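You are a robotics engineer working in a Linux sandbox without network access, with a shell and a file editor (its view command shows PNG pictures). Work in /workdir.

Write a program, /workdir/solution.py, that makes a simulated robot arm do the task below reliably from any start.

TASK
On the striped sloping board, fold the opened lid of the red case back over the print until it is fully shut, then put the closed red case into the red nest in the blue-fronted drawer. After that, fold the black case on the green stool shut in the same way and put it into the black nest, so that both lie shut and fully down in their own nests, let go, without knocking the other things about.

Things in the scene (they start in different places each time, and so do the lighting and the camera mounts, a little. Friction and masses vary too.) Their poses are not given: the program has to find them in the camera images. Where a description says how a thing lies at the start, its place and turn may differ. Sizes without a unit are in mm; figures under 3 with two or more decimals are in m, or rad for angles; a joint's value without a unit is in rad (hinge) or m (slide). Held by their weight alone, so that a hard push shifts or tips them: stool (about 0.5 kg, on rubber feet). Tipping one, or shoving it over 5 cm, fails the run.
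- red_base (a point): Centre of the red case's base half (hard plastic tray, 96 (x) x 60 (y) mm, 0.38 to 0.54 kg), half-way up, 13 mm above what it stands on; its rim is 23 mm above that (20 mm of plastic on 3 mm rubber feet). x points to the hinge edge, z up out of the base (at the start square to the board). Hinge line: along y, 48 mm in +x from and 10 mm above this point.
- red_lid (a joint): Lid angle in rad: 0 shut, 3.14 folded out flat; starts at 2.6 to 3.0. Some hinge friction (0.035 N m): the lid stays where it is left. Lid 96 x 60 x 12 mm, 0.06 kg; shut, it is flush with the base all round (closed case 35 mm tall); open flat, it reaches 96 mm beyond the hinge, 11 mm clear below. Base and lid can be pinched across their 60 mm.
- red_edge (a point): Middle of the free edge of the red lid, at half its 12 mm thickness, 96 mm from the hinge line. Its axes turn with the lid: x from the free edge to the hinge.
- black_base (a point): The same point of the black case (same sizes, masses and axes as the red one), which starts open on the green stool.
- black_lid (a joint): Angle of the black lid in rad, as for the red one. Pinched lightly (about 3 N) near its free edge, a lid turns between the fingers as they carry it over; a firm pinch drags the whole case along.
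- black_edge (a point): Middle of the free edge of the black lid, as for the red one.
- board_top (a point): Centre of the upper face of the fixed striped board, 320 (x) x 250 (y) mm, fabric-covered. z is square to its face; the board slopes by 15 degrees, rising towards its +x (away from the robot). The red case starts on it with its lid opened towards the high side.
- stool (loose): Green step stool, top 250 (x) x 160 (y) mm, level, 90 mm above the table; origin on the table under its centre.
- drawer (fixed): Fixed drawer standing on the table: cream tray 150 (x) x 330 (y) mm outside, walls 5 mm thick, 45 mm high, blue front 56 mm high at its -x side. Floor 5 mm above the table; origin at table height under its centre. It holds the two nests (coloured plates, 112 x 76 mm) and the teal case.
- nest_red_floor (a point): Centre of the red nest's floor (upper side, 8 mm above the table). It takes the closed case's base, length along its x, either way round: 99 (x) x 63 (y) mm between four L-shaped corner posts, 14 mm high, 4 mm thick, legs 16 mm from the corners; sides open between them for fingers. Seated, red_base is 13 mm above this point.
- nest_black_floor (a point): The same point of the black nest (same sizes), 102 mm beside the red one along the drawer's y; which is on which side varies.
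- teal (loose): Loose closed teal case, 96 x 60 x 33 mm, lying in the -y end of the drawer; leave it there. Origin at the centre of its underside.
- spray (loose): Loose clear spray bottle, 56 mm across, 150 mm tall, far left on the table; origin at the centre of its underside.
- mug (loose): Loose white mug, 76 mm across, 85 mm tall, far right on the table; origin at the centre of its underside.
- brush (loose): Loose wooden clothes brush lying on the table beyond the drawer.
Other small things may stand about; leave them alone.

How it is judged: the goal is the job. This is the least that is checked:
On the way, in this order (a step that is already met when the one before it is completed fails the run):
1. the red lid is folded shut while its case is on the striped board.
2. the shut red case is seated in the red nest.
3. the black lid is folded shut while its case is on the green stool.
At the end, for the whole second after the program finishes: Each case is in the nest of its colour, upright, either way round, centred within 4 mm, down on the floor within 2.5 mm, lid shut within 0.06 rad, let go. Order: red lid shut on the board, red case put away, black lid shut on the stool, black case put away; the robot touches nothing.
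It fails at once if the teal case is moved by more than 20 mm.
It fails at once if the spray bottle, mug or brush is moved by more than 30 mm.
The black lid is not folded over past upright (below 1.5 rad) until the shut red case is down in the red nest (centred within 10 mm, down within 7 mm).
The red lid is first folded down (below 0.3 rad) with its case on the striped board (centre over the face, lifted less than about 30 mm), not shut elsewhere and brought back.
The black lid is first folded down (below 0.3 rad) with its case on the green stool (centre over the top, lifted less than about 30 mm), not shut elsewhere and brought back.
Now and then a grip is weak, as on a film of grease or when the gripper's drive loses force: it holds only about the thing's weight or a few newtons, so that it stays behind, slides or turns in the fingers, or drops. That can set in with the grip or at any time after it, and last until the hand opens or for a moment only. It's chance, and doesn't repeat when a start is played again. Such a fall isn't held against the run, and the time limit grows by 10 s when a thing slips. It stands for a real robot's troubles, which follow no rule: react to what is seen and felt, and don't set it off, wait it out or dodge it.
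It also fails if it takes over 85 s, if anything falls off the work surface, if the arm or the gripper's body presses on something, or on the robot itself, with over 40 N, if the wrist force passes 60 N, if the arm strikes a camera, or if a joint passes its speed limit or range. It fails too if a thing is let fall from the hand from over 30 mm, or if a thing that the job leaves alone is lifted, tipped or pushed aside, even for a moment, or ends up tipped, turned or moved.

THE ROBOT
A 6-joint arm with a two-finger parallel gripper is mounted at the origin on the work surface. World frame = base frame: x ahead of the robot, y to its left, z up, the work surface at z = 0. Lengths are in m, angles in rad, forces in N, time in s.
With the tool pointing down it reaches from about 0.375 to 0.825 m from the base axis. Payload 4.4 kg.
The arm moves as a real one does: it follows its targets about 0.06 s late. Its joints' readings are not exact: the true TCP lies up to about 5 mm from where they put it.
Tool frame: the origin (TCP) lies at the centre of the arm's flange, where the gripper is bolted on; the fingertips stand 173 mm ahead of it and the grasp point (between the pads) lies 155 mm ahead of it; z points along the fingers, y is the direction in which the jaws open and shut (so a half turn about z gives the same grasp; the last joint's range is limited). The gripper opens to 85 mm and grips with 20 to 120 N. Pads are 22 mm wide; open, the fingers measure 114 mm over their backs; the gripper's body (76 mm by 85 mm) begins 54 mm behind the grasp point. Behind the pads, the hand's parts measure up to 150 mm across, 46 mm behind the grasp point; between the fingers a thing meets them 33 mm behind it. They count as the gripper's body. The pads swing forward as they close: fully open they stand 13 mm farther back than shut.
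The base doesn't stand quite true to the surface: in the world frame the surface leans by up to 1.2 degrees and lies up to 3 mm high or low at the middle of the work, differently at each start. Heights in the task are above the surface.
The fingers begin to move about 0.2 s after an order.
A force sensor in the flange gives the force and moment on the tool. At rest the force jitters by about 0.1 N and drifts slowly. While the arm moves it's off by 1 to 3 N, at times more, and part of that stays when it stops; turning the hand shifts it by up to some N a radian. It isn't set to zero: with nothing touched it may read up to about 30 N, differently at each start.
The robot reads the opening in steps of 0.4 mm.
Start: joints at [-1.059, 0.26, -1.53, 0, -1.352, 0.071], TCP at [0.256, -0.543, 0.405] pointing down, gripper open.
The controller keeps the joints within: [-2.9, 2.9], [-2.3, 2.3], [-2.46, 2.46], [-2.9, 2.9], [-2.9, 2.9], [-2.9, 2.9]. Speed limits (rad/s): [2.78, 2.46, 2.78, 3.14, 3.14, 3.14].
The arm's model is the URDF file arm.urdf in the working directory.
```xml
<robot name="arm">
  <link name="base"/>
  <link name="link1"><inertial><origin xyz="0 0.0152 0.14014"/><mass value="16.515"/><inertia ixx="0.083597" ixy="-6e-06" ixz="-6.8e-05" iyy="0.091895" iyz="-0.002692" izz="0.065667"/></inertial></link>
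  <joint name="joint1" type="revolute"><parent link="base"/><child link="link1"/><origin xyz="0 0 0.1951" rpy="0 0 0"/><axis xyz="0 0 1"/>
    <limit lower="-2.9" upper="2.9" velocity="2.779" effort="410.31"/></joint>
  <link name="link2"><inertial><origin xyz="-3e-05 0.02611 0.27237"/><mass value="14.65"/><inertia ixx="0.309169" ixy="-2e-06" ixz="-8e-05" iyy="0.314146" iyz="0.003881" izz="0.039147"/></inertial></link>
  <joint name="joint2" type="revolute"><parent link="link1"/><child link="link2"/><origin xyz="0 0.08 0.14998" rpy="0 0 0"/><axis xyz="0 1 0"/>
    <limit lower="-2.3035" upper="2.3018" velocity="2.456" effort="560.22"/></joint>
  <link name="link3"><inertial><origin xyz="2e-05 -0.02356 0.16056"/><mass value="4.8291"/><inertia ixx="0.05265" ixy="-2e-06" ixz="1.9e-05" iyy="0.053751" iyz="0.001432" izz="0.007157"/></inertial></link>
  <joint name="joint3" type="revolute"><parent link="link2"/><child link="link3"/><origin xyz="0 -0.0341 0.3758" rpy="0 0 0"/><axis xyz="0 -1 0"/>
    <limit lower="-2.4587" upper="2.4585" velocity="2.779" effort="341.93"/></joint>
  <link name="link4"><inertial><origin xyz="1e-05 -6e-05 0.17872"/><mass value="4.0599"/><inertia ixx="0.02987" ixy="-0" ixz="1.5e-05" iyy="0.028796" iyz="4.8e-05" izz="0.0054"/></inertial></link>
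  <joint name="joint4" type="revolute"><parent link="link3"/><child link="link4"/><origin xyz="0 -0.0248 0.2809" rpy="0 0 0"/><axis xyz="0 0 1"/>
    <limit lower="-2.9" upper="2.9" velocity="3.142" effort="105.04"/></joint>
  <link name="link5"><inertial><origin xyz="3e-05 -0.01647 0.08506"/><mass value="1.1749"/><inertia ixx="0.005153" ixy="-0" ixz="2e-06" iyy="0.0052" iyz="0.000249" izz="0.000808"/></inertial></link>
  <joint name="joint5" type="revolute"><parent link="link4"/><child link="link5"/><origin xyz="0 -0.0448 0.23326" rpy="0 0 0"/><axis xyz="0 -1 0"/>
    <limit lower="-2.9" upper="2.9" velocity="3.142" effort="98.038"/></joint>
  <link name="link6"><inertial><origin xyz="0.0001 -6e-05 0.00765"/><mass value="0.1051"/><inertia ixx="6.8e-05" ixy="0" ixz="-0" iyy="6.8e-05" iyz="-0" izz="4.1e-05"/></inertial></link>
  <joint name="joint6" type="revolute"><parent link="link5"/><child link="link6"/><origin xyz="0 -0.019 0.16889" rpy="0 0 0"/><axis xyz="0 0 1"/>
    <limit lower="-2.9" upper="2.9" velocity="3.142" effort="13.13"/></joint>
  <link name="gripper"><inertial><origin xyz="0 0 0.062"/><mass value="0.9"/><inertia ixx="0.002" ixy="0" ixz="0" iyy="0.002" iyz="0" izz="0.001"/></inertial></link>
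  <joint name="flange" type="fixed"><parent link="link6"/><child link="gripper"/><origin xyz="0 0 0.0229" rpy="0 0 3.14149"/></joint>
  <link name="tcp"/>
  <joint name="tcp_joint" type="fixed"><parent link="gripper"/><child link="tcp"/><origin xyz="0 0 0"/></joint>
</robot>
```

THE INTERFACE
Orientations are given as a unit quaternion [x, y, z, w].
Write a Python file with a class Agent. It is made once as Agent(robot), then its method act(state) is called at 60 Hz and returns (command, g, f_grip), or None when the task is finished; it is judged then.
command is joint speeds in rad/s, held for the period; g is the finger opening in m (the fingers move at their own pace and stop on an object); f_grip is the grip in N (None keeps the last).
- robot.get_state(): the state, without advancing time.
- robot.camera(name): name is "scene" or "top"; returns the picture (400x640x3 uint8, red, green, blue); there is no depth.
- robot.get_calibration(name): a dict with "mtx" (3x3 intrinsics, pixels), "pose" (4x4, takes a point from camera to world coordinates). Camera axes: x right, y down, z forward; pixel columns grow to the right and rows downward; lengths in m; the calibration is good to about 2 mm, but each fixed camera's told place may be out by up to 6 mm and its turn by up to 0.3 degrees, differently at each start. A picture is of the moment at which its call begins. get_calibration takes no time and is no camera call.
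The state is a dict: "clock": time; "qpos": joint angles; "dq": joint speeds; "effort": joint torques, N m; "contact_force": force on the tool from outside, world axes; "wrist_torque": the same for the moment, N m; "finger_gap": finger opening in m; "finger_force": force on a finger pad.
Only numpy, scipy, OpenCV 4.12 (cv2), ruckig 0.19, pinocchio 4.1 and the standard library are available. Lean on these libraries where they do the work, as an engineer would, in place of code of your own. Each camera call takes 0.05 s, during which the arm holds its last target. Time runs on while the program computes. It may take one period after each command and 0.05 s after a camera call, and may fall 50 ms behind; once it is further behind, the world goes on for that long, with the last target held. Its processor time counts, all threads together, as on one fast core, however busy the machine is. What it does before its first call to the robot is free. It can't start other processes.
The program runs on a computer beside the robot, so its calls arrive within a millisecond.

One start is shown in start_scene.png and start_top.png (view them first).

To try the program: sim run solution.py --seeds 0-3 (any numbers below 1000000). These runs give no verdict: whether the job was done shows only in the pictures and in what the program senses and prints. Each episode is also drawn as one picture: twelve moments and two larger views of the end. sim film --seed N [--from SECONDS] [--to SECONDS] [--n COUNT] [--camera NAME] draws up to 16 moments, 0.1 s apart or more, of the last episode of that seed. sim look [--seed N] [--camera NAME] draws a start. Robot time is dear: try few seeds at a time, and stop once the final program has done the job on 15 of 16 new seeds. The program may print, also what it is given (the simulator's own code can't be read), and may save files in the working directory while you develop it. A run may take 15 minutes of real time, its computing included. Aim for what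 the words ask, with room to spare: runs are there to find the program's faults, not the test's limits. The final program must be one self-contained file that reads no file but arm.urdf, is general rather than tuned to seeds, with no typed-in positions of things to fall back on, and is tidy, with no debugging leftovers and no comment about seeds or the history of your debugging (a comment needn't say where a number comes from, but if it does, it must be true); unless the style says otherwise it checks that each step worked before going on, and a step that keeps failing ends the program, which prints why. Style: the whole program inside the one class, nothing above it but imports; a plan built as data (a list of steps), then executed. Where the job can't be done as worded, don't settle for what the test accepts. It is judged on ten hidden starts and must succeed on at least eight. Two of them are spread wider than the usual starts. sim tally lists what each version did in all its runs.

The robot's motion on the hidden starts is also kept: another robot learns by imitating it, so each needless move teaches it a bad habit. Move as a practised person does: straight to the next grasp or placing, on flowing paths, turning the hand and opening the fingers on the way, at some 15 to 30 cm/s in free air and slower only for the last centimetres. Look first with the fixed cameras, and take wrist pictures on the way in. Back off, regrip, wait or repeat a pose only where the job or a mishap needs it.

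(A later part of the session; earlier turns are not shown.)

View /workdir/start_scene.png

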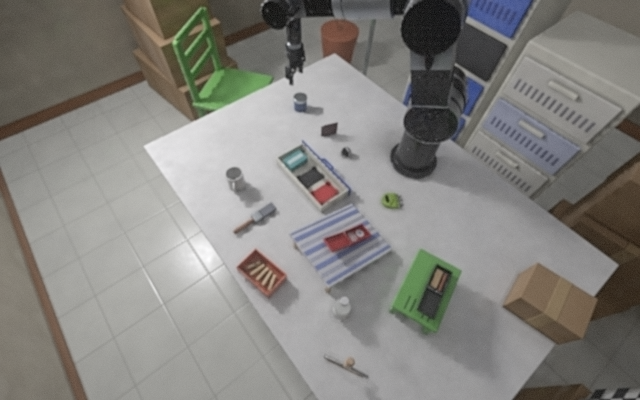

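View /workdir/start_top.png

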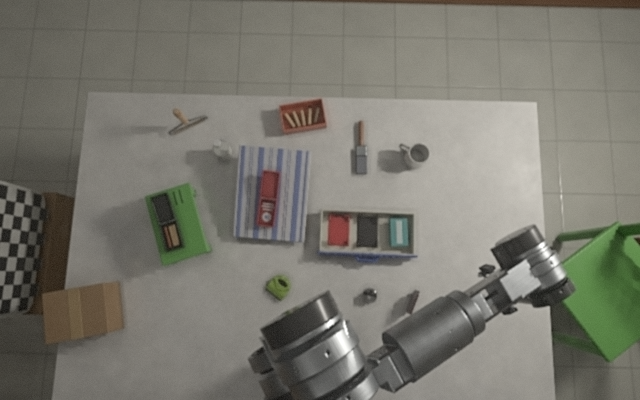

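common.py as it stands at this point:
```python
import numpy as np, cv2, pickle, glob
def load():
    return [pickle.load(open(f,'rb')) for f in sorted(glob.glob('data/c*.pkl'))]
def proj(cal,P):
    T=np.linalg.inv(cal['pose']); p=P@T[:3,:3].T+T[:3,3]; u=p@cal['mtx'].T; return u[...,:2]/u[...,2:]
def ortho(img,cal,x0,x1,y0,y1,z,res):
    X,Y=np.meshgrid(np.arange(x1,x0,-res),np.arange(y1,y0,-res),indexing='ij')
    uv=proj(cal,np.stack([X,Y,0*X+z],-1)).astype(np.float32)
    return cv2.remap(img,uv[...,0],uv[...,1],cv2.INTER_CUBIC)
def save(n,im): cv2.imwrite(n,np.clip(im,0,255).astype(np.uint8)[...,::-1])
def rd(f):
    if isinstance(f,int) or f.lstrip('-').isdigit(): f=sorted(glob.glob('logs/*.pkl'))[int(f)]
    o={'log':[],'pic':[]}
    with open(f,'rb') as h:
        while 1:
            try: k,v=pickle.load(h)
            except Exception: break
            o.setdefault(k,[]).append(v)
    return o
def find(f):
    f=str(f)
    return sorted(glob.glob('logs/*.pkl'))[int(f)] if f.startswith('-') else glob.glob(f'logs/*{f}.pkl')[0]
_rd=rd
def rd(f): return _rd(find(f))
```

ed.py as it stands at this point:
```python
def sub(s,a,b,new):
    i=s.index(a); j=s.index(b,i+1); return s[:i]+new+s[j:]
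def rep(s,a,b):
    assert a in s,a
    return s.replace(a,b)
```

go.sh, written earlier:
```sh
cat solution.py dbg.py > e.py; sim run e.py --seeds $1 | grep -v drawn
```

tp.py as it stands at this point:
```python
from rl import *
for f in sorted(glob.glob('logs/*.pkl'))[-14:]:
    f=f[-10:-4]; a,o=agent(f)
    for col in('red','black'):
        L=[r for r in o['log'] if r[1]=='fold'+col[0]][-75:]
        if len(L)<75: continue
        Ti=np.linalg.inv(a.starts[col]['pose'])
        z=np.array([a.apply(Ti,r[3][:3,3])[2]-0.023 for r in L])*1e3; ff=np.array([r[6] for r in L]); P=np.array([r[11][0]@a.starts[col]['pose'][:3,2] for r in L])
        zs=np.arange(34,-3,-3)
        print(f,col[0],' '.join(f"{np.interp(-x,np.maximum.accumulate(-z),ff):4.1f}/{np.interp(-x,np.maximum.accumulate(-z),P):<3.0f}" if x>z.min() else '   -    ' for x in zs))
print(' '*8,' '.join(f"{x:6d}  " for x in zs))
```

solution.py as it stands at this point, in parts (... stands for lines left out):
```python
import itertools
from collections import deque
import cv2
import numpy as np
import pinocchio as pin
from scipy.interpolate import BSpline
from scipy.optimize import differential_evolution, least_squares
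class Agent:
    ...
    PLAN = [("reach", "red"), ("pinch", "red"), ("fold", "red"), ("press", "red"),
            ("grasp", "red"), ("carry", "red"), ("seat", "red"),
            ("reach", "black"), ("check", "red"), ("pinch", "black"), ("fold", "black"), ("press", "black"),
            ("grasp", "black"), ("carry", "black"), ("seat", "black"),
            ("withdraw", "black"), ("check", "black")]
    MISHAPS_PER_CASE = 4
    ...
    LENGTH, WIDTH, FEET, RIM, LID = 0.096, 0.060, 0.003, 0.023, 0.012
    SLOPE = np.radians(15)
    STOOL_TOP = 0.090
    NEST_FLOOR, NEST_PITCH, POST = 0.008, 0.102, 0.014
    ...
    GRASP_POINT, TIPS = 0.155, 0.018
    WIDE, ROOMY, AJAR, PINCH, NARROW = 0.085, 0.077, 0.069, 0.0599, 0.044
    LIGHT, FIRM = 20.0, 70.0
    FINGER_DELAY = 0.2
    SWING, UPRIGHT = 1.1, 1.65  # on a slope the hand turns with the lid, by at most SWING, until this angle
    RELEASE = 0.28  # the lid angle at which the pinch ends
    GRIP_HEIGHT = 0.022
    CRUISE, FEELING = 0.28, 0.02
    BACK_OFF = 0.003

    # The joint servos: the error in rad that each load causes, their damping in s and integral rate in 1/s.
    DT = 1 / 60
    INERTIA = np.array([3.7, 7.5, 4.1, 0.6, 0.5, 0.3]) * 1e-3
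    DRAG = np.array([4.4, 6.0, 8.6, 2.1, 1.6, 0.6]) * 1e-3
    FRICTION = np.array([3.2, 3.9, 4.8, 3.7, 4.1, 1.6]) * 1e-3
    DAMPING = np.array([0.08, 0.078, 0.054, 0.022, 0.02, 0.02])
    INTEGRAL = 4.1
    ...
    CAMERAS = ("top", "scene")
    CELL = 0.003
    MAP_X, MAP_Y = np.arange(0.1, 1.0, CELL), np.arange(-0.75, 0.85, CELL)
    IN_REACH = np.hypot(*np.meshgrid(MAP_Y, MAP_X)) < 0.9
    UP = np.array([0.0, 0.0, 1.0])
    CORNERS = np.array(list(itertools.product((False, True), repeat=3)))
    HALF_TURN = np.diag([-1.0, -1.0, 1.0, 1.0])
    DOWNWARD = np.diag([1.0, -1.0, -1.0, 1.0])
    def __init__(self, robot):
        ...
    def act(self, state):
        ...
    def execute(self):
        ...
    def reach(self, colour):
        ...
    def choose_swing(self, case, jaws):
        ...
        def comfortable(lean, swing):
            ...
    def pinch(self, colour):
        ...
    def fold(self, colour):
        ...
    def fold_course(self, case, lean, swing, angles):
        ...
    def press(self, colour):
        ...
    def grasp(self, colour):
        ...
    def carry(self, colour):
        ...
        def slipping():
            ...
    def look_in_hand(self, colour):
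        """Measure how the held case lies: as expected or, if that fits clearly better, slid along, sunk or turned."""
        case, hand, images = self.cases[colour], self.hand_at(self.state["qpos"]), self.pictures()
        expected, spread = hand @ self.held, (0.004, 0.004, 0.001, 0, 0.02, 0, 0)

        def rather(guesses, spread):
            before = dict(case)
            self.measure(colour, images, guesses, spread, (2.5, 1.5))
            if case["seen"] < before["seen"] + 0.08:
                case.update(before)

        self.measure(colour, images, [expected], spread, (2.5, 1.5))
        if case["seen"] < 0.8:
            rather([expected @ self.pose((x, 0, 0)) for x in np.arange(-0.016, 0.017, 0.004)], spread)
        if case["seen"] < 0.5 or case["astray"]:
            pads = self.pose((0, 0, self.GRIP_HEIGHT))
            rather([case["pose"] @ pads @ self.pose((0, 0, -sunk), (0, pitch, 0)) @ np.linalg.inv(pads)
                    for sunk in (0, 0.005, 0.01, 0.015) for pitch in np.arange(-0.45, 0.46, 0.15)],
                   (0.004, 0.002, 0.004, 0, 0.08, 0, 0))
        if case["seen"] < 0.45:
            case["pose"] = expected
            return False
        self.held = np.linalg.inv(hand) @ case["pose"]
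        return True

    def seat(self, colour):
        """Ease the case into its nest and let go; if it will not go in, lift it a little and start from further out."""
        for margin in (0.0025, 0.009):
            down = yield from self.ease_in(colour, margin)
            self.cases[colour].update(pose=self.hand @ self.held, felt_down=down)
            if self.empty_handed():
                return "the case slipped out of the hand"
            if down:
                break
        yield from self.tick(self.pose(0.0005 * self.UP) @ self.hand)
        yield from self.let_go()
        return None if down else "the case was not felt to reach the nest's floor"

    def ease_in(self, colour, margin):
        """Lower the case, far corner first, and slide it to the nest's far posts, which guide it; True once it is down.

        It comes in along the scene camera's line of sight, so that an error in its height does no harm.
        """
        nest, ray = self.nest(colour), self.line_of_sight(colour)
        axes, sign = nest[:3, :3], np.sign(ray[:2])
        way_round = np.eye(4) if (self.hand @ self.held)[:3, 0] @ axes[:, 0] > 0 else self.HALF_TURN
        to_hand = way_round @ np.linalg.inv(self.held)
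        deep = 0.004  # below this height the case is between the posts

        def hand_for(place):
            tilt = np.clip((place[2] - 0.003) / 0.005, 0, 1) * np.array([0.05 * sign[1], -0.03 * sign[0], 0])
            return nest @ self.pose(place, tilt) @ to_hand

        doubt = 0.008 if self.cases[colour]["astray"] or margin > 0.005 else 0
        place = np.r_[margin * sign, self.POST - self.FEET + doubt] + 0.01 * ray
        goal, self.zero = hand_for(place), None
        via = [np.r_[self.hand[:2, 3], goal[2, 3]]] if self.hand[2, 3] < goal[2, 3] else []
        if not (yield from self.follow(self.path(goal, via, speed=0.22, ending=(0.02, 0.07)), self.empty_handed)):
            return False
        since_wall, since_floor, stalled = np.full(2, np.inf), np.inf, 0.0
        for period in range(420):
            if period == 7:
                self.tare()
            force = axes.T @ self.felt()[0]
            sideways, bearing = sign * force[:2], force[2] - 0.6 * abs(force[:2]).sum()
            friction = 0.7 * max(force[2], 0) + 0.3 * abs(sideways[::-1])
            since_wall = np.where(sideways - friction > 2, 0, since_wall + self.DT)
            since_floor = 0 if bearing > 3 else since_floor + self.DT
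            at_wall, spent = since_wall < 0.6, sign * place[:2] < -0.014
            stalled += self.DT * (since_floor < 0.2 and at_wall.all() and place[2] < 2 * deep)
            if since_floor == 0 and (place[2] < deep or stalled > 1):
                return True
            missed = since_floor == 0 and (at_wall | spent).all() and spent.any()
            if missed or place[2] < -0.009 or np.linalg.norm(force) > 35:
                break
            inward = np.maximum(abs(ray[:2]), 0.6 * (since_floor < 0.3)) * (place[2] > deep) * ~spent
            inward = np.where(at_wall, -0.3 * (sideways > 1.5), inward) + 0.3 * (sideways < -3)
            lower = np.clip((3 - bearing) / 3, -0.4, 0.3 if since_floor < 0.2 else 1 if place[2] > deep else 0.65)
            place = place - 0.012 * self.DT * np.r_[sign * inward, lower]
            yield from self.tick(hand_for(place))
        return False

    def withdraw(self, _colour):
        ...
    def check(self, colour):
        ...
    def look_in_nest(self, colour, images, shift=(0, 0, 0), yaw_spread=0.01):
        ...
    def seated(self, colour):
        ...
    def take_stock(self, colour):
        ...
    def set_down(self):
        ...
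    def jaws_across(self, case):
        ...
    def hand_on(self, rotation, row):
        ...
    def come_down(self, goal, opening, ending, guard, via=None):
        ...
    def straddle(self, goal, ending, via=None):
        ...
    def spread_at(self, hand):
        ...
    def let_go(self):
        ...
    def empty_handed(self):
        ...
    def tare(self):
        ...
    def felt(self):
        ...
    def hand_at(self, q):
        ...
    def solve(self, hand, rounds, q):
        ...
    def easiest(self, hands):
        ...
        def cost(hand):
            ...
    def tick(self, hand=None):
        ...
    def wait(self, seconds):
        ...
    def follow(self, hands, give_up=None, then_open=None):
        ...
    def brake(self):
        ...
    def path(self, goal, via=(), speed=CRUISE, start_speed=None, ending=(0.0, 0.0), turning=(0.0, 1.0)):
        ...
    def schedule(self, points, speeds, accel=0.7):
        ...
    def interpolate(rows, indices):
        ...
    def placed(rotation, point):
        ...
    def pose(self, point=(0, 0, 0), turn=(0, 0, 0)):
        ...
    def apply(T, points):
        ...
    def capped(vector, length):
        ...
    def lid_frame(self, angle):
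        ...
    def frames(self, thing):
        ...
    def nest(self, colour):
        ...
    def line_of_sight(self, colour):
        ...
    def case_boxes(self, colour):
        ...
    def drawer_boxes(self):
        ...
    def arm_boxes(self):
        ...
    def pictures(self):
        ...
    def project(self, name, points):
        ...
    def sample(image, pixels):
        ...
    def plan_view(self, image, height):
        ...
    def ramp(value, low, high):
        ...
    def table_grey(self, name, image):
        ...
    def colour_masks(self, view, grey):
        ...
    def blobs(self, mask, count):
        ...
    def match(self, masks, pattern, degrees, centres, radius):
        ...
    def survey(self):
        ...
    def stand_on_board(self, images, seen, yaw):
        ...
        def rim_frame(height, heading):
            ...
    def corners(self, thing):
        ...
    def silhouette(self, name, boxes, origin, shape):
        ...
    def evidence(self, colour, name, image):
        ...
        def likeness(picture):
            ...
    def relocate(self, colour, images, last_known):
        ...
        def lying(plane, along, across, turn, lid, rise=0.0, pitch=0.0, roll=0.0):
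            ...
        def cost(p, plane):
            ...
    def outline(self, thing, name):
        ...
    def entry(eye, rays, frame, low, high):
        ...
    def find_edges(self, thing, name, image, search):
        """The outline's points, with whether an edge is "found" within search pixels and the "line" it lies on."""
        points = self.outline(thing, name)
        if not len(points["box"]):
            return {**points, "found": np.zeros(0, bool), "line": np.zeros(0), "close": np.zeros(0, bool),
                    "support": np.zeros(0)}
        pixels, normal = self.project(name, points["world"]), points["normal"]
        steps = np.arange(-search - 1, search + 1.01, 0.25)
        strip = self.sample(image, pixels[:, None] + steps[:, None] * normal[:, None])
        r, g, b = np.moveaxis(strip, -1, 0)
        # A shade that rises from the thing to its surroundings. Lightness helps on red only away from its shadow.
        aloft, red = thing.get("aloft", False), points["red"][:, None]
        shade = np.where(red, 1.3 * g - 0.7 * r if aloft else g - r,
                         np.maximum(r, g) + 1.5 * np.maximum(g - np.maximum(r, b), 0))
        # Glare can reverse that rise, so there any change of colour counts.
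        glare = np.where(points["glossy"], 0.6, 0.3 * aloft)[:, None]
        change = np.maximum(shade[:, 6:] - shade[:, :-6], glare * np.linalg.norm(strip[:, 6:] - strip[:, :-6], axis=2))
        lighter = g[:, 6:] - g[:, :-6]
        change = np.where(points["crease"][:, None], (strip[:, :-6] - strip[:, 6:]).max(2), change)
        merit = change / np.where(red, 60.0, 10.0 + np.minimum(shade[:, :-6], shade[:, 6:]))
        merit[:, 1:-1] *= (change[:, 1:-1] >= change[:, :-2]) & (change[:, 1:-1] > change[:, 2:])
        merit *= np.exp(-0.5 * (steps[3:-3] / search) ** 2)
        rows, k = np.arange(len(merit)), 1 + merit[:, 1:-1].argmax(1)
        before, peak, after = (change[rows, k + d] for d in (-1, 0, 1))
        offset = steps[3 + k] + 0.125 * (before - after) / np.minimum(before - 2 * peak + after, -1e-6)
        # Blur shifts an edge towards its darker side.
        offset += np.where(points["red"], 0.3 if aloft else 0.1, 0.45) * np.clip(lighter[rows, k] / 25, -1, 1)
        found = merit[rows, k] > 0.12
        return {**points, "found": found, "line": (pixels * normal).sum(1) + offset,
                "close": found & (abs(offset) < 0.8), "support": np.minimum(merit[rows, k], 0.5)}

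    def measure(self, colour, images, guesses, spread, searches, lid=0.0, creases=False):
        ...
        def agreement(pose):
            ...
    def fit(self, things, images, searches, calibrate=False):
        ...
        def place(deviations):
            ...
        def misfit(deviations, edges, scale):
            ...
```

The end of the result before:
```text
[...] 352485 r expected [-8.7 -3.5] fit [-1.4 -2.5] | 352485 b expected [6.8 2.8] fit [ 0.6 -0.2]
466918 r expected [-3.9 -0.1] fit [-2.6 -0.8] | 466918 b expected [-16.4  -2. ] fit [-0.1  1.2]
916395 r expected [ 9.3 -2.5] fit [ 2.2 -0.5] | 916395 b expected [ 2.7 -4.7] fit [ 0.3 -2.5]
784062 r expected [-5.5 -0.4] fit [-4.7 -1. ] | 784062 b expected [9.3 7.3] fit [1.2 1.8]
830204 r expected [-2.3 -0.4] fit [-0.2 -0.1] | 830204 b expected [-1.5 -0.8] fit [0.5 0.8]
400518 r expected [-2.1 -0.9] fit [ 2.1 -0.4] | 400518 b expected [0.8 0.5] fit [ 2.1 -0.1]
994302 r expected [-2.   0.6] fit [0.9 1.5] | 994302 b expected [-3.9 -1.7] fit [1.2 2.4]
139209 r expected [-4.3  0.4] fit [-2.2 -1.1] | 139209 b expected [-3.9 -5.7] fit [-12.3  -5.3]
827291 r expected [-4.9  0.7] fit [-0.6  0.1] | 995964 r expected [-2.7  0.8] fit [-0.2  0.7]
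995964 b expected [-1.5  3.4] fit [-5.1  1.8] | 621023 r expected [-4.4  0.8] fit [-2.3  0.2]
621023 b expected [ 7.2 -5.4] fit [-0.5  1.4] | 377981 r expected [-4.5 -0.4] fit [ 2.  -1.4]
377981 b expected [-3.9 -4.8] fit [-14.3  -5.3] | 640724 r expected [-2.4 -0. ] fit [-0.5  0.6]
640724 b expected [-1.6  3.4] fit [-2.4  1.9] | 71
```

```bash
cd /workdir && cat > ex.py <<'E'
from common import *
import sys
src=open('solution.py').read()
def mk(*reps):
    s=src
    for a,b in reps: assert a in s,a; s=s.replace(a,b)
    g={}; exec(s,g); A=g['Agent']; a=A.__new__(A); a.table=np.eye(4); return a
D=pickle.load(open('ds.pkl','rb'))
anyc=('(strip[:, :-6] - strip[:, 6:]).max(2)','abs(strip[:, :-6] - strip[:, 6:]).max(2)')
def run(name,a,fn):
    E=[]
    for d in D:
        a.cameras=dict(d['cams']); im={k:v.astype(np.float32) for k,v in d['im'].items()}
        th=fn(a,dict(d['th'],spread=(0.004,0.004,0.001,0,0.02,0,0),aloft=True),im,d)
        E.append([*(d['nest'][:3,:3].T@(th['pose']-d['truth'])[:3,3]*1e3)[:2],th['seen']])
    E=np.array(E); b=np.array([d['col']=='black' for d in D])
    print(name,*[f"{n}: mean {E[m,:2].mean(0).round(1)} sd {E[m,:2].std(0).round(1)} seen {E[m,2].min():.2f}" for n,m in(('r',~b),('b',b))],'\n    bad',[(d['f'],d['col'][0],*e[:2].round().astype(int).tolist()) for d,e in zip(D,E) if abs(e[:2]).max()>4.5])
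def plain(cr,se=(2.5,1.5)):
    def fn(a,th,im,d):
        th['creases']=cr; a.fit([th],im,se); return th
    return fn
if __name__=='__main__':
    run('base',mk(),plain(False)); run('cre',mk(),plain(True)); run('any',mk(anyc),plain(True)); run('any2',mk(anyc),plain(True,(2,1.5,1)));run('base2',mk(),plain(False,(2,1.5,1)))
E
python ex.py
```

```text
base r: mean [-0.6  0. ] sd [2.1 1.4] seen 0.61 b: mean [-1.2 -0.7] sd [3.8 2.4] seen 0.51 
    bad [('253118', 'b', -7, -4), ('054805', 'b', -13, 6), ('466918', 'b', -15, 1), ('916395', 'b', 3, -5), ('784062', 'r', -5, -1), ('995964', 'b', -5, 3), ('377981', 'r', -8, -2)]
cre r: mean [-0.3  0.1] sd [1.8 1.3] seen 0.53 b: mean [-1.5 -0.8] sd [3.9 2.3] seen 0.42 
    bad [('253118', 'b', -6, -4), ('054805', 'b', -13, 5), ('314539', 'b', -5, 1), ('466918', 'b', -15, 0), ('139209', 'b', -9, -4)]
any r: mean [0.  0.2] sd [1.6 1.3] seen 0.52 b: mean [-0.1 -0.6] sd [4.1 2.2] seen 0.20 
    bad [('253118', 'b', -6, -3), ('054805', 'b', -13, 6), ('599359', 'b', 5, -1), ('352485', 'b', 5, -1), ('466918', 'b', -14, 1), ('916395', 'b', 6, -4), ('784062', 'b', 5, 1)]
any2 r: mean [0.1 0.1] sd [1.5 1.3] seen 0.57 b: mean [ 0.6 -0.7] sd [5.1 2.4] seen 0.22 
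    bad [('253118', 'b', -7, -4), ('686433', 'b', 5, -1), ('771491', 'b', 10, -4), ('054805', 'b', -13, 6), ('599359', 'b', 5, -1), ('314539', 'b', -5, 1), ('352485', 'b', 7, -2), ('466918', 'b', -14, 1), ('916395', 'b', 6, -4), ('784062', 'b', 14, 2)]
base2 r: mean [-0.6 -0. ] sd [2.1 1.3] seen 0.58 b: mean [-0.8 -0.7] sd [3.9 2.5] seen 0.51 
    bad [('253118', 'b', -7, -4), ('054805', 'b', -13, 5), ('466918', 'b', -15, 1), ('916395', 'b', 4, -5), ('784062', 'r', -5, -1), ('377981', 'r', -8, -2)]
```

```bash
cd /workdir && cat > ex2.py <<'E'
from ex import *
D[:]=[d for d in D if (d['f'],d['col']) not in(('054805','black'),('466918','black'),('253118','black'))]
a0=mk(); a1=mk(anyc)
X=np.arange(-0.016,0.017,0.002)
out=[]
for d in D:
    a=a1; a.cameras=dict(d['cams']); im={k:v.astype(np.float32) for k,v in d['im'].items()}
    th=dict(d['th'],aloft=True,creases=True); sg=np.sign(d['truth'][:3,0]@d['nest'][:3,0]); rows=[]
    for x in X:
        th['pose']=d['truth']@a.pose((sg*x,0,0)); P=[a.find_edges(th,n,i,1.5) for n,i in im.items()]
        s=np.concatenate([p['support'] for p in P]); loc=np.concatenate([p['local'] for p in P]); cr=np.concatenate([p['crease'] for p in P]); ol=np.concatenate([p['on_lid'] for p in P])
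        lx=loc[:,0]+0.048*ol; end=abs(lx)>0.0479
        rows.append([(s[m].sum(),m.sum()) for m in(end&~cr,end&cr,~end&~cr)])
    R=np.array(rows); out.append(R)
pickle.dump((out,[(d['f'],d['col']) for d in D]),open('ls.pkl','wb'))
np.set_printoptions(linewidth=250)
for d,R in zip(D,out):
    if d['col']=='black' and d['f'] in('139209','995964','784062','916395','771491','599359','400518','732102'):
        print(d['f']); 
        for k,n in enumerate(('sil','cre','long')): print('  ',n,' '.join(f'{v:4.1f}' for v in R[:,k,0]-0.15*R[:,k,1]),R[8,k,1])
for w in (0,0.5,1):
  for lw in(0,1):
    for c in(0.1,0.2):
      E=np.array([X[np.argmax((R[:,0,0]-c*R[:,0,1])+w*(R[:,1,0]-c*R[:,1,1])+lw*(R[:,2,0]-c*R[:,2,1]))]*1e3 for R in out]); b=np.array([d['col']=='black' for d in D])
      print(w,lw,c,'red bad',E[~b][abs(E[~b])>5],'black bad',E[b][abs(E[b])>5])
E
python ex2.py
```

```text
732102
   sil -0.3 -0.8 -1.3  1.7  3.4  3.7  3.6  1.7  0.3  0.1 -0.5  0.2  0.5  0.6  0.8  0.6  1.3 17.0
   cre -1.3 -2.2 -0.6  0.3  0.4  0.5  0.5  0.4 -1.2 -1.4 -0.5 -0.1  0.2  0.3 -0.2 -0.4 -0.7 17.0
   long -1.6 -1.6 -1.2 -1.1 -0.7 -0.6 -0.5 -0.5 -0.4 -0.3 -0.3 -0.2  0.0  0.1  0.4  0.4  0.6 33.0
771491
   sil -0.3 -0.4 -0.3  0.2  0.2  1.7  1.8  2.1  0.9 -0.2 -0.3 -0.3 -0.4 -0.2  0.0  0.2  0.1 17.0
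   cre -1.3 -1.3 -1.3 -0.3 -0.1 -0.5 -0.2 -0.3 -0.4 -0.5 -0.1  0.7  0.9  1.0  0.8  1.1  0.9 16.0
   long  5.6  5.7  6.1  6.0  6.0  5.6  5.6  5.1  5.0  4.5  4.4  3.6  3.8  3.0  3.0  2.5  2.7 35.0
599359
   sil -0.1 -0.2 -0.1  0.5  0.7  2.0  1.9  1.7  1.3 -0.6 -0.3  4.1  4.4  4.9  3.2  3.5  0.3 17.0
   cre -1.6 -1.6 -1.6 -1.7 -0.7 -0.2  0.0  0.2  0.3  0.4  0.1 -0.2  3.4  4.2  4.4  4.5  4.5 13.0
   long -0.7 -1.0 -0.8 -1.2 -1.1 -1.3 -1.1 -1.3 -1.2 -1.3 -1.1 -1.4 -0.9 -1.1 -0.7 -1.1 -0.7 17.0
916395
   sil  0.0 -1.2 -1.3 -1.6 -2.7  0.7  3.9  5.1  7.2  6.7  2.8  7.0  5.2  1.8  1.4  0.3  0.0 21.0
   cre -1.1 -1.2 -1.0 -0.8 -0.8 -0.8 -0.6  0.4  0.7  0.3  0.0  0.3  4.1  4.5  4.5  4.5  4.5 13.0
   long 10.5 10.8 11.3 11.5 12.0 12.2 12.6 12.2 12.6 12.2 12.6 12.2 12.6 12.2 12.6 12.0 12.2 36.0
784062
   sil -0.3 -0.3 -0.3 -0.5  0.4  0.3 -0.1 -0.4 -0.6  0.0  0.7  1.3  1.6  3.0  2.8  1.7  2.1 17.0
   cre -1.0 -0.9 -0.8 -0.8 -0.7 -0.6 -0.6 -0.9 -0.9 -1.0 -0.4  0.4  0.7  0.8  0.8  0.8  0.5 13.0
   long  3.8  3.4  3.7  3.3  3.7  3.3  3.7  3.2  3.8  3.3  3.6  3.2  3.4  3.0  3.3  2.9  3.3 22.0
400518
   sil -0.2 -0.3  0.6  2.4  2.7  1.9  1.6  1.2  1.1  0.8  0.9  2.5  2.7  2.2  1.6  0.4  0.0 12.0
   cre -1.5 -0.7 -0.9 -0.6 -0.3  0.2  0.4  0.5  0.4  0.1 -0.4 -1.0 -0.4 -0.9  0.9  1.6  1.9 15.0
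   long  7.7  7.8  7.0  7.0  6.1  6.1  5.3  5.3  4.4  4.4  3.6  3.6  2.7  2.7  1.9  2.1  1.7 24.0
139209
   sil  2.7  2.8  2.9  3.1  1.8  0.7  0.8  0.3  0.4  0.4  0.2 -0.5 -1.0 -1.4 -1.5 -1.5 -1.4 17.0
   cre -0.9 -0.9 -0.8 -1.0 -0.7  0.6  1.9  2.7  2.9  2.8  2.5  1.9  0.5 -1.1 -0.2  0.1  0.6 13.0
   long  1.4  2.1  2.1  2.8  2.8  3.5  3.5  4.2  4.0  4.4  4.0  4.3  3.9  4.1  3.8  4.1  3.8 13.0
995964
   sil  0.0  0.1  0.2  0.6  4.2  4.2  3.9  3.9  2.8  0.3  0.3  0.3  0.0  0.0  0.0  0.0  0.0 8.0
   cre  0.9  1.5  2.5  2.8  3.0  3.0  0.7  3.8  4.5  4.5  4.5  4.5  4.5  0.0  0.0  0.0  0.0 13.0
   long  6.2  6.1  6.2  5.9  6.5  6.3  6.9  6.6  7.0  6.7  7.0  6.5  6.8  6.1  6.3  5.7  5.9 40.0
0 0 0.1 red bad [-8.] black bad [  6. -12. -12.  10.  -6.  12.   8.  -6.  12.  10.   8.  10.  10.  -8.   8. -10.  -6.  16. -12.  -8.]
0 0 0.2 red bad [-8.] black bad [  6.   6.  14.  10.  -6.  12.   8.  -6.  12.  10.  10.  10.  10.   8.  10. -10.  -6.  16. -12.  -8.]
0 1 0.1 red bad [-6.] black bad [  6.   6. -12.  10.  -6.  12.  -6.   8.  -6.  12.  10.   8.  10.  12. -10. -10.  16. -10.  -6.]
0 1 0.2 red bad [-6.] black bad [  6.  12. -12.  10.  -6.  12.   8.  16.  12.  10.  10.  10.  12. -10. -10.  16. -10.  -8.]
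0.5 0 0.1 red bad [-8.] black bad [  6. -10.  14.  10.   6.  -6.  12.  10.  -6.  12.  10.  10.  10.  10.  -8.  10. -10.  16. -16.  -8.]
0.5 0 0.2 red bad [-8.] black bad [  6.  12.  16.  10.   6.  -6.  12.  10.  -6.  12.  10.  10.  10.   8.  10.   8.  10. -10.  16. -12.  -8.]
0.5 1 0.1 red bad [-6.] black bad [  6.  12. -12.  10.  -6.  12.  10.  -6.  12.  10.  10.  10.  12. -10.  10.  16.  -8.]
0.5 1 0.2 red bad [] black bad [  6.  12. -12.  10.  -6.  12.  10.  -6.  12.   8.  10.  10.  10.   8.  12. -10.  10.  16.  -8.]
1 0 0.1 red bad [] black bad [ 8. 12. 16. 10.  6. -6. 12. 10. -6. 12. 10. 10. 10.  8. 10. -8. 10. 16. -8.]
1 0 0.2 red bad [] black bad [ 8. 12. 16. 10.  6. -6. 12. 14. 10. -6. 12.  6. 10. 10. 10.  8. 10. 12. 10. 16.]
1 1 0.1 red bad [-6.] black bad [  8.  12. -12.  10.  -6.  12.  10.  -6.  12.   8.  10.  10.  10.   8.  12. -10.  10.  16.]
1 1 0.2 red bad [] black bad [  8.  12.  16.  10.  -6.  12.  10.  -6.  12.   8.  10.  10.  10.   8.  12. -10.  10.  16.]
```

```bash
cd /workdir && cat > p18.py <<'E'
from ed import *
s=open('solution.py').read()
s=rep(s,'''        if case["seen"] < 0.8:
''','''        if case["seen"] < (0.75 if colour == "red" else 0.55):  # other edges easily pass for a black case's end
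''')
s=sub(s,'    def seat(self','''        yield from self.tick(self.pose(0.0005''','''    def seat(self, colour):
        """Ease the case into its nest and let go; if it will not go in, lift it a little and try once more."""
        self.tare()
        down, reached = yield from self.ease_in(colour, np.full(2, 0.0025), 0.22)
        if not down and reached is not None:
            down, _ = yield from self.ease_in(colour, np.where(reached < -self.SWEEP, 0.008, reached + 0.003), 0.03)
        self.cases[colour].update(pose=self.hand @ self.held, felt_down=down)
        if self.empty_handed():
            return "the case slipped out of the hand"
''')
s=sub(s,'    def ease_in','''        nest, ray = self.nest(colour), self.line_of_sight(colour)
        axes''','''    def ease_in(self, colour, margins, speed):
        """Lower the case, far corner first, and slide it to the nest's far posts, which guide it down.

        It comes in along the scene camera's line of sight, so that an error in its height does no harm, and meets
        the posts the given margins short of centred. Returns (is it down?, the margins that it got to).
        """
''')
s=sub(s,'''        doubt = 0.008 if self.cases''','''            force = axes.T''','''        def upset():
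            return self.empty_handed() or np.linalg.norm(self.felt()[0]) > 12

        place = np.r_[margins * sign, self.POST - self.FEET] + (0.016 if self.cases[colour]["astray"] else 0.01) * ray
        goal, rising = hand_for(place), (hand_for(place) - self.hand)[2, 3] > 0
        if rising:
            yield from self.follow(self.path(self.pose(0.008 * self.UP) @ self.hand, speed=speed))
        if not (yield from self.follow(self.path(goal, speed=speed, ending=(0.02, min(speed, 0.07))), upset)):
            return False, None
        since_wall, since_floor, stalled = np.full(2, np.inf), np.inf, 0.0
        for period in range(420):
            if period == 7 and np.linalg.norm(self.felt()[0]) < 3:
                self.tare()
''')
s=rep(s,'''        goal, rising = hand_for(place), (hand_for(place) - self.hand)[2, 3] > 0
        if rising:
''','''        goal = hand_for(place)
        if goal[2, 3] > self.hand[2, 3]:
''')
s=rep(s,'place[:2] < -0.014','place[:2] < -self.SWEEP')
s=rep(s,'''stalled > 1):
                return True
''','''stalled > 1):
                return True, sign * place[:2]
''')
s=rep(s,'''            yield from self.tick(hand_for(place))
        return False
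''','''            yield from self.tick(hand_for(place))
        return False, sign * place[:2]
''')
s=rep(s,'''    BACK_OFF = 0.003
''','''    BACK_OFF = 0.003
    SWEEP = 0.014  # how far past the nest's centre to feel for its posts
''')
open('solution.py','w').write(s)
E
python p18.py; python - <<'E'
from common import *
o=[]
for f in sorted(glob.glob('logs/*.pkl'))[-24:]:
    L=rd(f[-10:-4])['log']
    for c in 'rb':
        I=[i for i,r in enumerate(L) if r[1]=='seat'+c]
        if not I: continue
        i=I[0]; F0=np.mean([r[7] for r in L[i-5:i+1]],0)
        j=next((k for k in I[3:] if L[k][11][0].any()),None)
        if j: o.append((np.linalg.norm(np.mean([r[7] for r in L[j-1:j+1]],0)-F0),max(np.linalg.norm(r[7]-F0) for r in L[i:j])))
print(np.array(o).T.round(1))
E
```

```text
[[0.2 0.6 0.4 0.4 0.1 0.9 0.3 0.4 0.6 0.3 0.6 0.8 0.4 0.7 0.4 0.5 0.6 0.6
  0.2 0.5 1.7 0.5 0.6 0.5 0.8 0.9 0.7 0.5 0.7 0.6 0.9 0.5 0.4 0.4 0.3 0.5
  0.5 0.3 0.6 0.4 0.6 0.2 6.9 0.2 0.5]
 [1.7 2.6 2.1 1.7 1.8 2.3 2.1 1.5 1.9 2.2 2.7 2.2 2.1 3.3 1.8 2.2 2.4 1.9
  2.  1.7 2.1 1.9 2.4 2.4 2.6 2.4 2.3 2.3 2.5 2.  2.  1.8 1.8 1.6 2.1 1.9
  2.1 1.6 2.  2.2 2.  2.4 8.5 2.  2.2]]
```

```bash
cd /workdir && awk 'length>120{print FILENAME": "FNR" "length}' solution.py; sh go.sh 202 | grep -v "r pk"; sh go.sh 205-207
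```

```text
seed 202: ran (36.99 s, 0.46 s of it while the program computed)
  peaks (forces smoothed over 0.04 s; joint_speed as a share of its limit): {'wrist_N': 20.63, 'joint_speed': 0.44}
  printed:
    logs/1799224416684897141.pkl
      [21.9-24.2] foldb pk 9 lean 0.00/0.00 offset [0. 0. 0.] ff [2.4 5.3 6.1] -> None
      [24.2-25.9] pressb pk 28 rise 3.8 -> None
      [25.9-26.9] graspb pk 9 seen 0.82 lid -0.026 held [ 0.1  1.1 22. ] -> None
      [26.9-30.4] carryb pk 22 seen 0.76 lid 0.000 held [-1.8 -1.  22.1] -> None
      [30.4-34.6] seatb pk 18 end [-5.7  0.1  0.3] -> None
      [35.6-35.6] checkb pk 1 seen 0.84 lid 0.050 in nest [ 0.8  1.1 -0.3] tilt [-0.  0.] -> None
    Both cases lie shut in their nests.
1 run
seed 205: ran (35.79 s, 0.54 s of it while the program computed)
  peaks (forces smoothed over 0.04 s; joint_speed as a share of its limit): {'wrist_N': 21.45, 'joint_speed': 0.43}
  printed:
    logs/1799224462670169151.pkl
      [4.8-7.8] foldr pk 12 lean 0.54/0.97 offset [-0.6 -2.2 -0.1] ff [3.8 4.7 6.6] -> None
      [7.8-9.8] pressr pk 20 rise -2.8 -> None
      [9.8-10.8] graspr pk 6 seen 1.00 lid -0.019 held [ 5.6 -0.1 21.3] -> None
      [10.8-12.7] carryr pk 30 seen 0.79 lid 0.000 held [10.7 -0.8 20. ] -> None
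      [12.7-16.9] seatr pk 14 end [-1.7 -3.5 -1.4] -> None
      [20.5-20.5] checkr pk 1 seen 0.99 lid 0.001 in nest [-0.1 -0.1  0. ] tilt [ 0. -0.] -> None
      [21.3-23.7] foldb pk 9 lean 0.00/0.00 offset [ 1.8 -4.5 -0.1] ff [2.  3.5 4.6] -> None
      [23.7-25.3] pressb pk 29 rise 5.1 -> None
      [25.3-26.4] graspb pk 25 seen 0.90 lid -0.013 held [ 1.9 -9.3 21.9] -> None
      [26.4-29.6] carryb pk 11 seen 0.91 lid 0.000 held [ 2.8 -3.1 21.7] -> None
      [29.6-33.4] seatb pk 11 end [ 0.4 -1.1  1.5] -> None
      [34.4-34.4] checkb pk 1 seen 0.68 lid 0.025 in nest [ 0.4 -1.6  1. ] tilt [ 0. -0.] -> None
    Both cases lie shut in their nests.
seed 206: ran (37.89 s, 0.47 s of it while the program computed)
  peaks (forces smoothed over 0.04 s; joint_speed as a share of its limit): {'wrist_N': 24.04, 'joint_speed': 0.52}
  printed:
    logs/1799224462626187378.pkl
      [5.3-8.7] foldr pk 13 lean 0.50/1.10 offset [ 0.4 -4.2  0.2] ff [4.4 5.1 7.1] -> None
      [8.7-10.7] pressr pk 16 rise -1.5 -> None
      [10.7-11.7] graspr pk 4 seen 0.82 lid -0.018 held [ 5.8 -2.6 21.2] -> None
      [11.7-13.7] carryr pk 30 seen 0.86 lid 0.000 held [ 5.1 -2.3 21.5] -> None
      [13.7-18.2] seatr pk 12 end [-2.7 -3.4 -4. ] -> None
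      [22.1-22.2] checkr pk 1 seen 0.93 lid -0.013 in nest [ 0.9 -1.1 -1.4] tilt [-0.  0.] -> None
      [22.9-25.5] foldb pk 9 lean 0.00/0.00 offset [ 0.3 -3.5  0.2] ff [3.4 5.2 6.5] -> None
      [25.5-27.2] pressb pk 20 rise 1.8 -> None
      [27.2-28.2] graspb pk 9 seen 0.83 lid -0.017 held [ 0.2 -3.6 22.2] -> None
      [28.2-31.0] carryb pk 29 seen 0.68 lid 0.000 held [-2.3 -4.3 22.1] -> None
      [31.0-35.5] seatb pk 13 end [-3.  -1.3 -3.4] -> None
      [36.5-36.5] checkb pk 1 seen 0.66 lid 0.019 in nest [ 2.   3.3 -0.1] tilt [-0.  0.] -> None
    Both cases lie shut in their nests.
seed 207: ran (36.21 s, 0.49 s of it while the program computed)
  peaks (forces smoothed over 0.04 s; joint_speed as a share of its limit): {'wrist_N': 24.26, 'joint_speed': 0.44}
  printed:
    logs/1799224462624188741.pkl
      [5.0-8.1] foldr pk 13 lean 0.77/1.10 offset [-0.1 -1.2 -0. ] ff [3.5 4.5 9.7] -> None
      [8.1-10.0] pressr pk 18 rise -1.5 -> None
      [10.0-11.1] graspr pk 5 seen 0.94 lid -0.030 held [ 5.6 -0.6 21.3] -> None
      [11.1-13.2] carryr pk 22 seen 0.83 lid 0.000 held [ 8.2 -0.3 20.4] -> None
      [13.2-17.0] seatr pk 19 end [-1.6 -1.6 -1.1] -> None
      [21.3-21.3] checkr pk 1 seen 0.96 lid 0.040 in nest [ 0.2 -0.3 -3.2] tilt [0. 0.] -> None
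      [22.1-24.8] foldb pk 13 lean 0.00/0.00 offset [ 1.4  1.8 -0.1] ff [ 5.  10.2 12.3] -> None
      [24.8-26.3] pressb pk 32 rise 6.6 -> None
      [26.3-27.3] graspb pk 9 seen 0.73 lid -0.010 held [-0.4  3.4 22. ] -> None
      [27.3-30.0] carryb pk 28 seen 0.80 lid 0.000 held [-1.4 -3.1 21.9] -> None
      [30.0-33.8] seatb pk 9 end [-2.5  1.1  0.9] -> None
      [34.8-34.8] checkb pk 1 seen 0.86 lid -0.052 in nest [-1.  -0.9  2. ] tilt [0. 0.] -> None
    Both cases lie shut in their nests.
3 run
```

```bash
cd /workdir && md5sum solution.py; sim run solution.py --seeds 301-304 | grep -v "drawn\|printed"; sim run solution.py --seeds 305-308 | grep -v "drawn\|printed"
```

```text
94c94df443c4772475fa666cad67da1f  solution.py
seed 301: ran (76.84 s, 4.03 s of it while the program computed)
  peaks (forces smoothed over 0.04 s; joint_speed as a share of its limit): {'wrist_N': 29.02, 'joint_speed': 0.43}
    36.8 s, check black: the case does not look seated
    45.5 s, pinch black: nothing between the fingers
    54.4 s, pinch black: nothing between the fingers
    63.1 s, pinch black: nothing between the fingers
    72.3 s, pinch black: nothing between the fingers
    Stopped: the black case keeps failing, lastly in 'pinch': nothing between the fingers.
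seed 302: ran (71.23 s, 1.89 s of it while the program computed)
  peaks (forces smoothed over 0.04 s; joint_speed as a share of its limit): {'wrist_N': 31.53, 'joint_speed': 0.54}
    31.1 s, seat black: the case was not felt to reach the nest's floor
    40.1 s, pinch black: nothing between the fingers
    49.1 s, pinch black: nothing between the fingers
    58.1 s, pinch black: nothing between the fingers
    67.0 s, pinch black: nothing between the fingers
    Stopped: the black case keeps failing, lastly in 'pinch': nothing between the fingers.
seed 303: ran (36.85 s, 0.4 s of it while the program computed)
  peaks (forces smoothed over 0.04 s; joint_speed as a share of its limit): {'wrist_N': 17.89, 'joint_speed': 0.48}
    Both cases lie shut in their nests.
seed 304: ran (36.42 s, 0.47 s of it while the program computed)
  peaks (forces smoothed over 0.04 s; joint_speed as a share of its limit): {'wrist_N': 24.93, 'joint_speed': 0.52}
    Both cases lie shut in their nests.
4 run
seed 305: ran (37.62 s, 0.6 s of it while the program computed)
  peaks (forces smoothed over 0.04 s; joint_speed as a share of its limit): {'wrist_N': 16.13, 'joint_speed': 0.44}
    Both cases lie shut in their nests.
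seed 306: ran (35.76 s, 0.49 s of it while the program computed)
  peaks (forces smoothed over 0.04 s; joint_speed as a share of its limit): {'wrist_N': 26.47, 'joint_speed': 0.53}
    Both cases lie shut in their nests.
seed 307: ran (38.75 s, 0.43 s of it while the program computed)
  peaks (forces smoothed over 0.04 s; joint_speed as a share of its limit): {'wrist_N': 20.28, 'joint_speed': 0.54}
    Both cases lie shut in their nests.
seed 308: ran (45.91 s, 1.09 s of it while the program computed)
  peaks (forces smoothed over 0.04 s; joint_speed as a share of its limit): {'wrist_N': 24.01, 'joint_speed': 0.56}
    8.7 s, fold red: the lid would not go down
    Both cases lie shut in their nests.
4 run
```

```bash
cd /workdir && sim film --seed 302 --from 26.5 --to 34 --n 8 --camera scene; sim film --seed 301 --from 31 --to 39.5 --n 8 --camera scene; sh go.sh 301-302; sh go.sh 308
```

```text
picture: /workdir/pics/part_6_302.png
picture: /workdir/pics/part_7_301.png
seed 301: ran (39.0 s, 0.73 s of it while the program computed)
  peaks (forces smoothed over 0.04 s; joint_speed as a share of its limit): {'wrist_N': 24.35, 'joint_speed': 0.43}
  printed:
    logs/1799224677690126141.pkl
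      [5.3-8.3] foldr pk 17 lean 0.83/1.10 offset [0.  0.8 0. ] ff [3.4 5.2 6.9] -> None
      [8.3-10.1] pressr pk 20 rise 0.7 -> None
      [10.1-11.1] graspr pk 29 seen 0.89 lid -0.032 held [ 5.6  1.7 21.3] -> None
      [11.1-13.2] carryr pk 27 seen 0.79 lid 0.000 held [ 6.2  2.4 21.2] -> None
      [13.2-18.5] seatr pk 15 end [-5.8 -1.7 -2.5] -> None
      [22.5-22.5] checkr pk 1 seen 1.00 lid 0.011 in nest [ 1.  -0.  -2.5] tilt [ 0. -0.] -> None
      [23.3-25.8] foldb pk 6 lean 0.00/0.00 offset [-0.2 -0.4  0. ] ff [3.2 4.  5.4] -> None
      [25.8-27.3] pressb pk 26 rise 6.4 -> None
      [27.3-28.3] graspb pk 10 seen 0.75 lid -0.044 held [ 0.2 -0.1 22. ] -> None
      [28.3-31.1] carryb pk 18 seen 0.64 lid 0.000 held [ 0.1 -0.3 22. ] -> None
      [31.1-36.6] seatb pk 19 end [-2.4  1.6 -1.2] -> None
      [37.6-37.6] checkb pk 2 seen 0.65 lid 0.023 in nest [ 0.5 -1.  -4. ] tilt [ 0. -0.] -> None
    Both cases lie shut in their nests.
seed 302: ran (37.1 s, 0.68 s of it while the program computed)
  peaks (forces smoothed over 0.04 s; joint_speed as a share of its limit): {'wrist_N': 21.91, 'joint_speed': 0.54}
  printed:
    logs/1799224677616372386.pkl
      [5.2-8.6] foldr pk 9 lean 0.50/1.10 offset [ 0.1 -1.1  0. ] ff [3.1 4.4 6.7] -> None
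      [8.6-10.4] pressr pk 19 rise 1.1 -> None
      [10.4-11.4] graspr pk 5 seen 0.88 lid -0.033 held [ 5.8 -1.2 21.2] -> None
      [11.4-13.3] carryr pk 23 seen 0.91 lid 0.000 held [ 9.6  0.3 19.7] -> None
      [13.3-17.2] seatr pk 14 end [-1.5 -0.9 -1. ] -> None
      [21.0-21.0] checkr pk 1 seen 0.97 lid 0.023 in nest [-0.8 -0.1 -4.2] tilt [0. 0.] -> None
      [21.8-24.2] foldb pk 10 lean 0.00/0.00 offset [ 0.1 -1.1  0. ] ff [3.3 4.9 6.9] -> None
      [24.2-25.8] pressb pk 21 rise 5.1 -> None
      [25.8-26.8] graspb pk 25 seen 0.85 lid -0.037 held [ 0.1 -1.7 22. ] -> None
      [26.8-29.9] carryb pk 24 seen 0.63 lid 0.000 held [-2.6 -0.5 21.9] -> None
      [29.9-34.7] seatb pk 15 end [-7.  -0.9 -2. ] -> None
      [35.7-35.7] checkb pk 1 seen 0.78 lid 0.041 in nest [ 0.6  2.7 -1.1] tilt [0. 0.] -> None
    Both cases lie shut in their nests.
2 run
seed 308: ran (50.51 s, 0.94 s of it while the program computed)
  peaks (forces smoothed over 0.04 s; joint_speed as a share of its limit): {'wrist_N': 28.82, 'joint_speed': 0.56}
  printed:
    logs/1799224730272766763.pkl
      [5.3-7.9] foldr pk 10 lean 0.27/0.90 offset [ 0.3 -2.7  0.1] ff [0.  2.4 3.3] -> the lid slipped out of the pinch
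    7.9 s, fold red: the lid slipped out of the pinch
      [7.9-10.2] take_stockr pk 2 seen 0.66 lid 1.355 in nest [145.3 304.9  51.9] tilt [-14.8   0.9] -> None
      [16.4-17.7] foldr pk 13 lean 0.00/0.00 offset [ 0.6 -4.4  0.2] ff [ 1.4  9.3 11.4] -> None
      [17.7-19.9] pressr pk 18 rise -2.8 -> None
      [19.9-24.0] pinchr pk 14 seen 0.66 lid 0.000 held [ 5.9 -2.9 21.2] -> None
      [24.0-26.1] carryr pk 18 seen 0.98 lid 0.000 held [ 6.1 -3.5 20.7] -> None
      [26.1-30.5] seatr pk 13 end [-2.  -1.2  0.9] -> None
      [34.8-34.9] checkr pk 1 seen 0.96 lid -0.016 in nest [-1.4 -1.2 -2.1] tilt [-0.  0.] -> None
      [35.6-37.9] foldb pk 9 lean 0.00/0.00 offset [ 0.2 -2.3  0.1] ff [3.4 5.1 5.9] -> None
      [37.9-39.7] pressb pk 23 rise -0.2 -> None
      [39.7-40.7] graspb pk 8 seen 0.95 lid -0.017 held [ 0.4 -2.2 22.1] -> None
      [40.7-44.2] carryb pk 20 seen 0.83 lid 0.000 held [ 1.  -3.9 22.2] -> None
      [44.2-48.1] seatb pk 40 end [-2.2 -1.4 -1.1] -> None
      [49.1-49.1] checkb pk 0 seen 0.80 lid -0.024 in nest [-0.9 -0.6 -0.1] tilt [-0.  0.] -> None
    Both cases lie shut in their nests.
1 run
```

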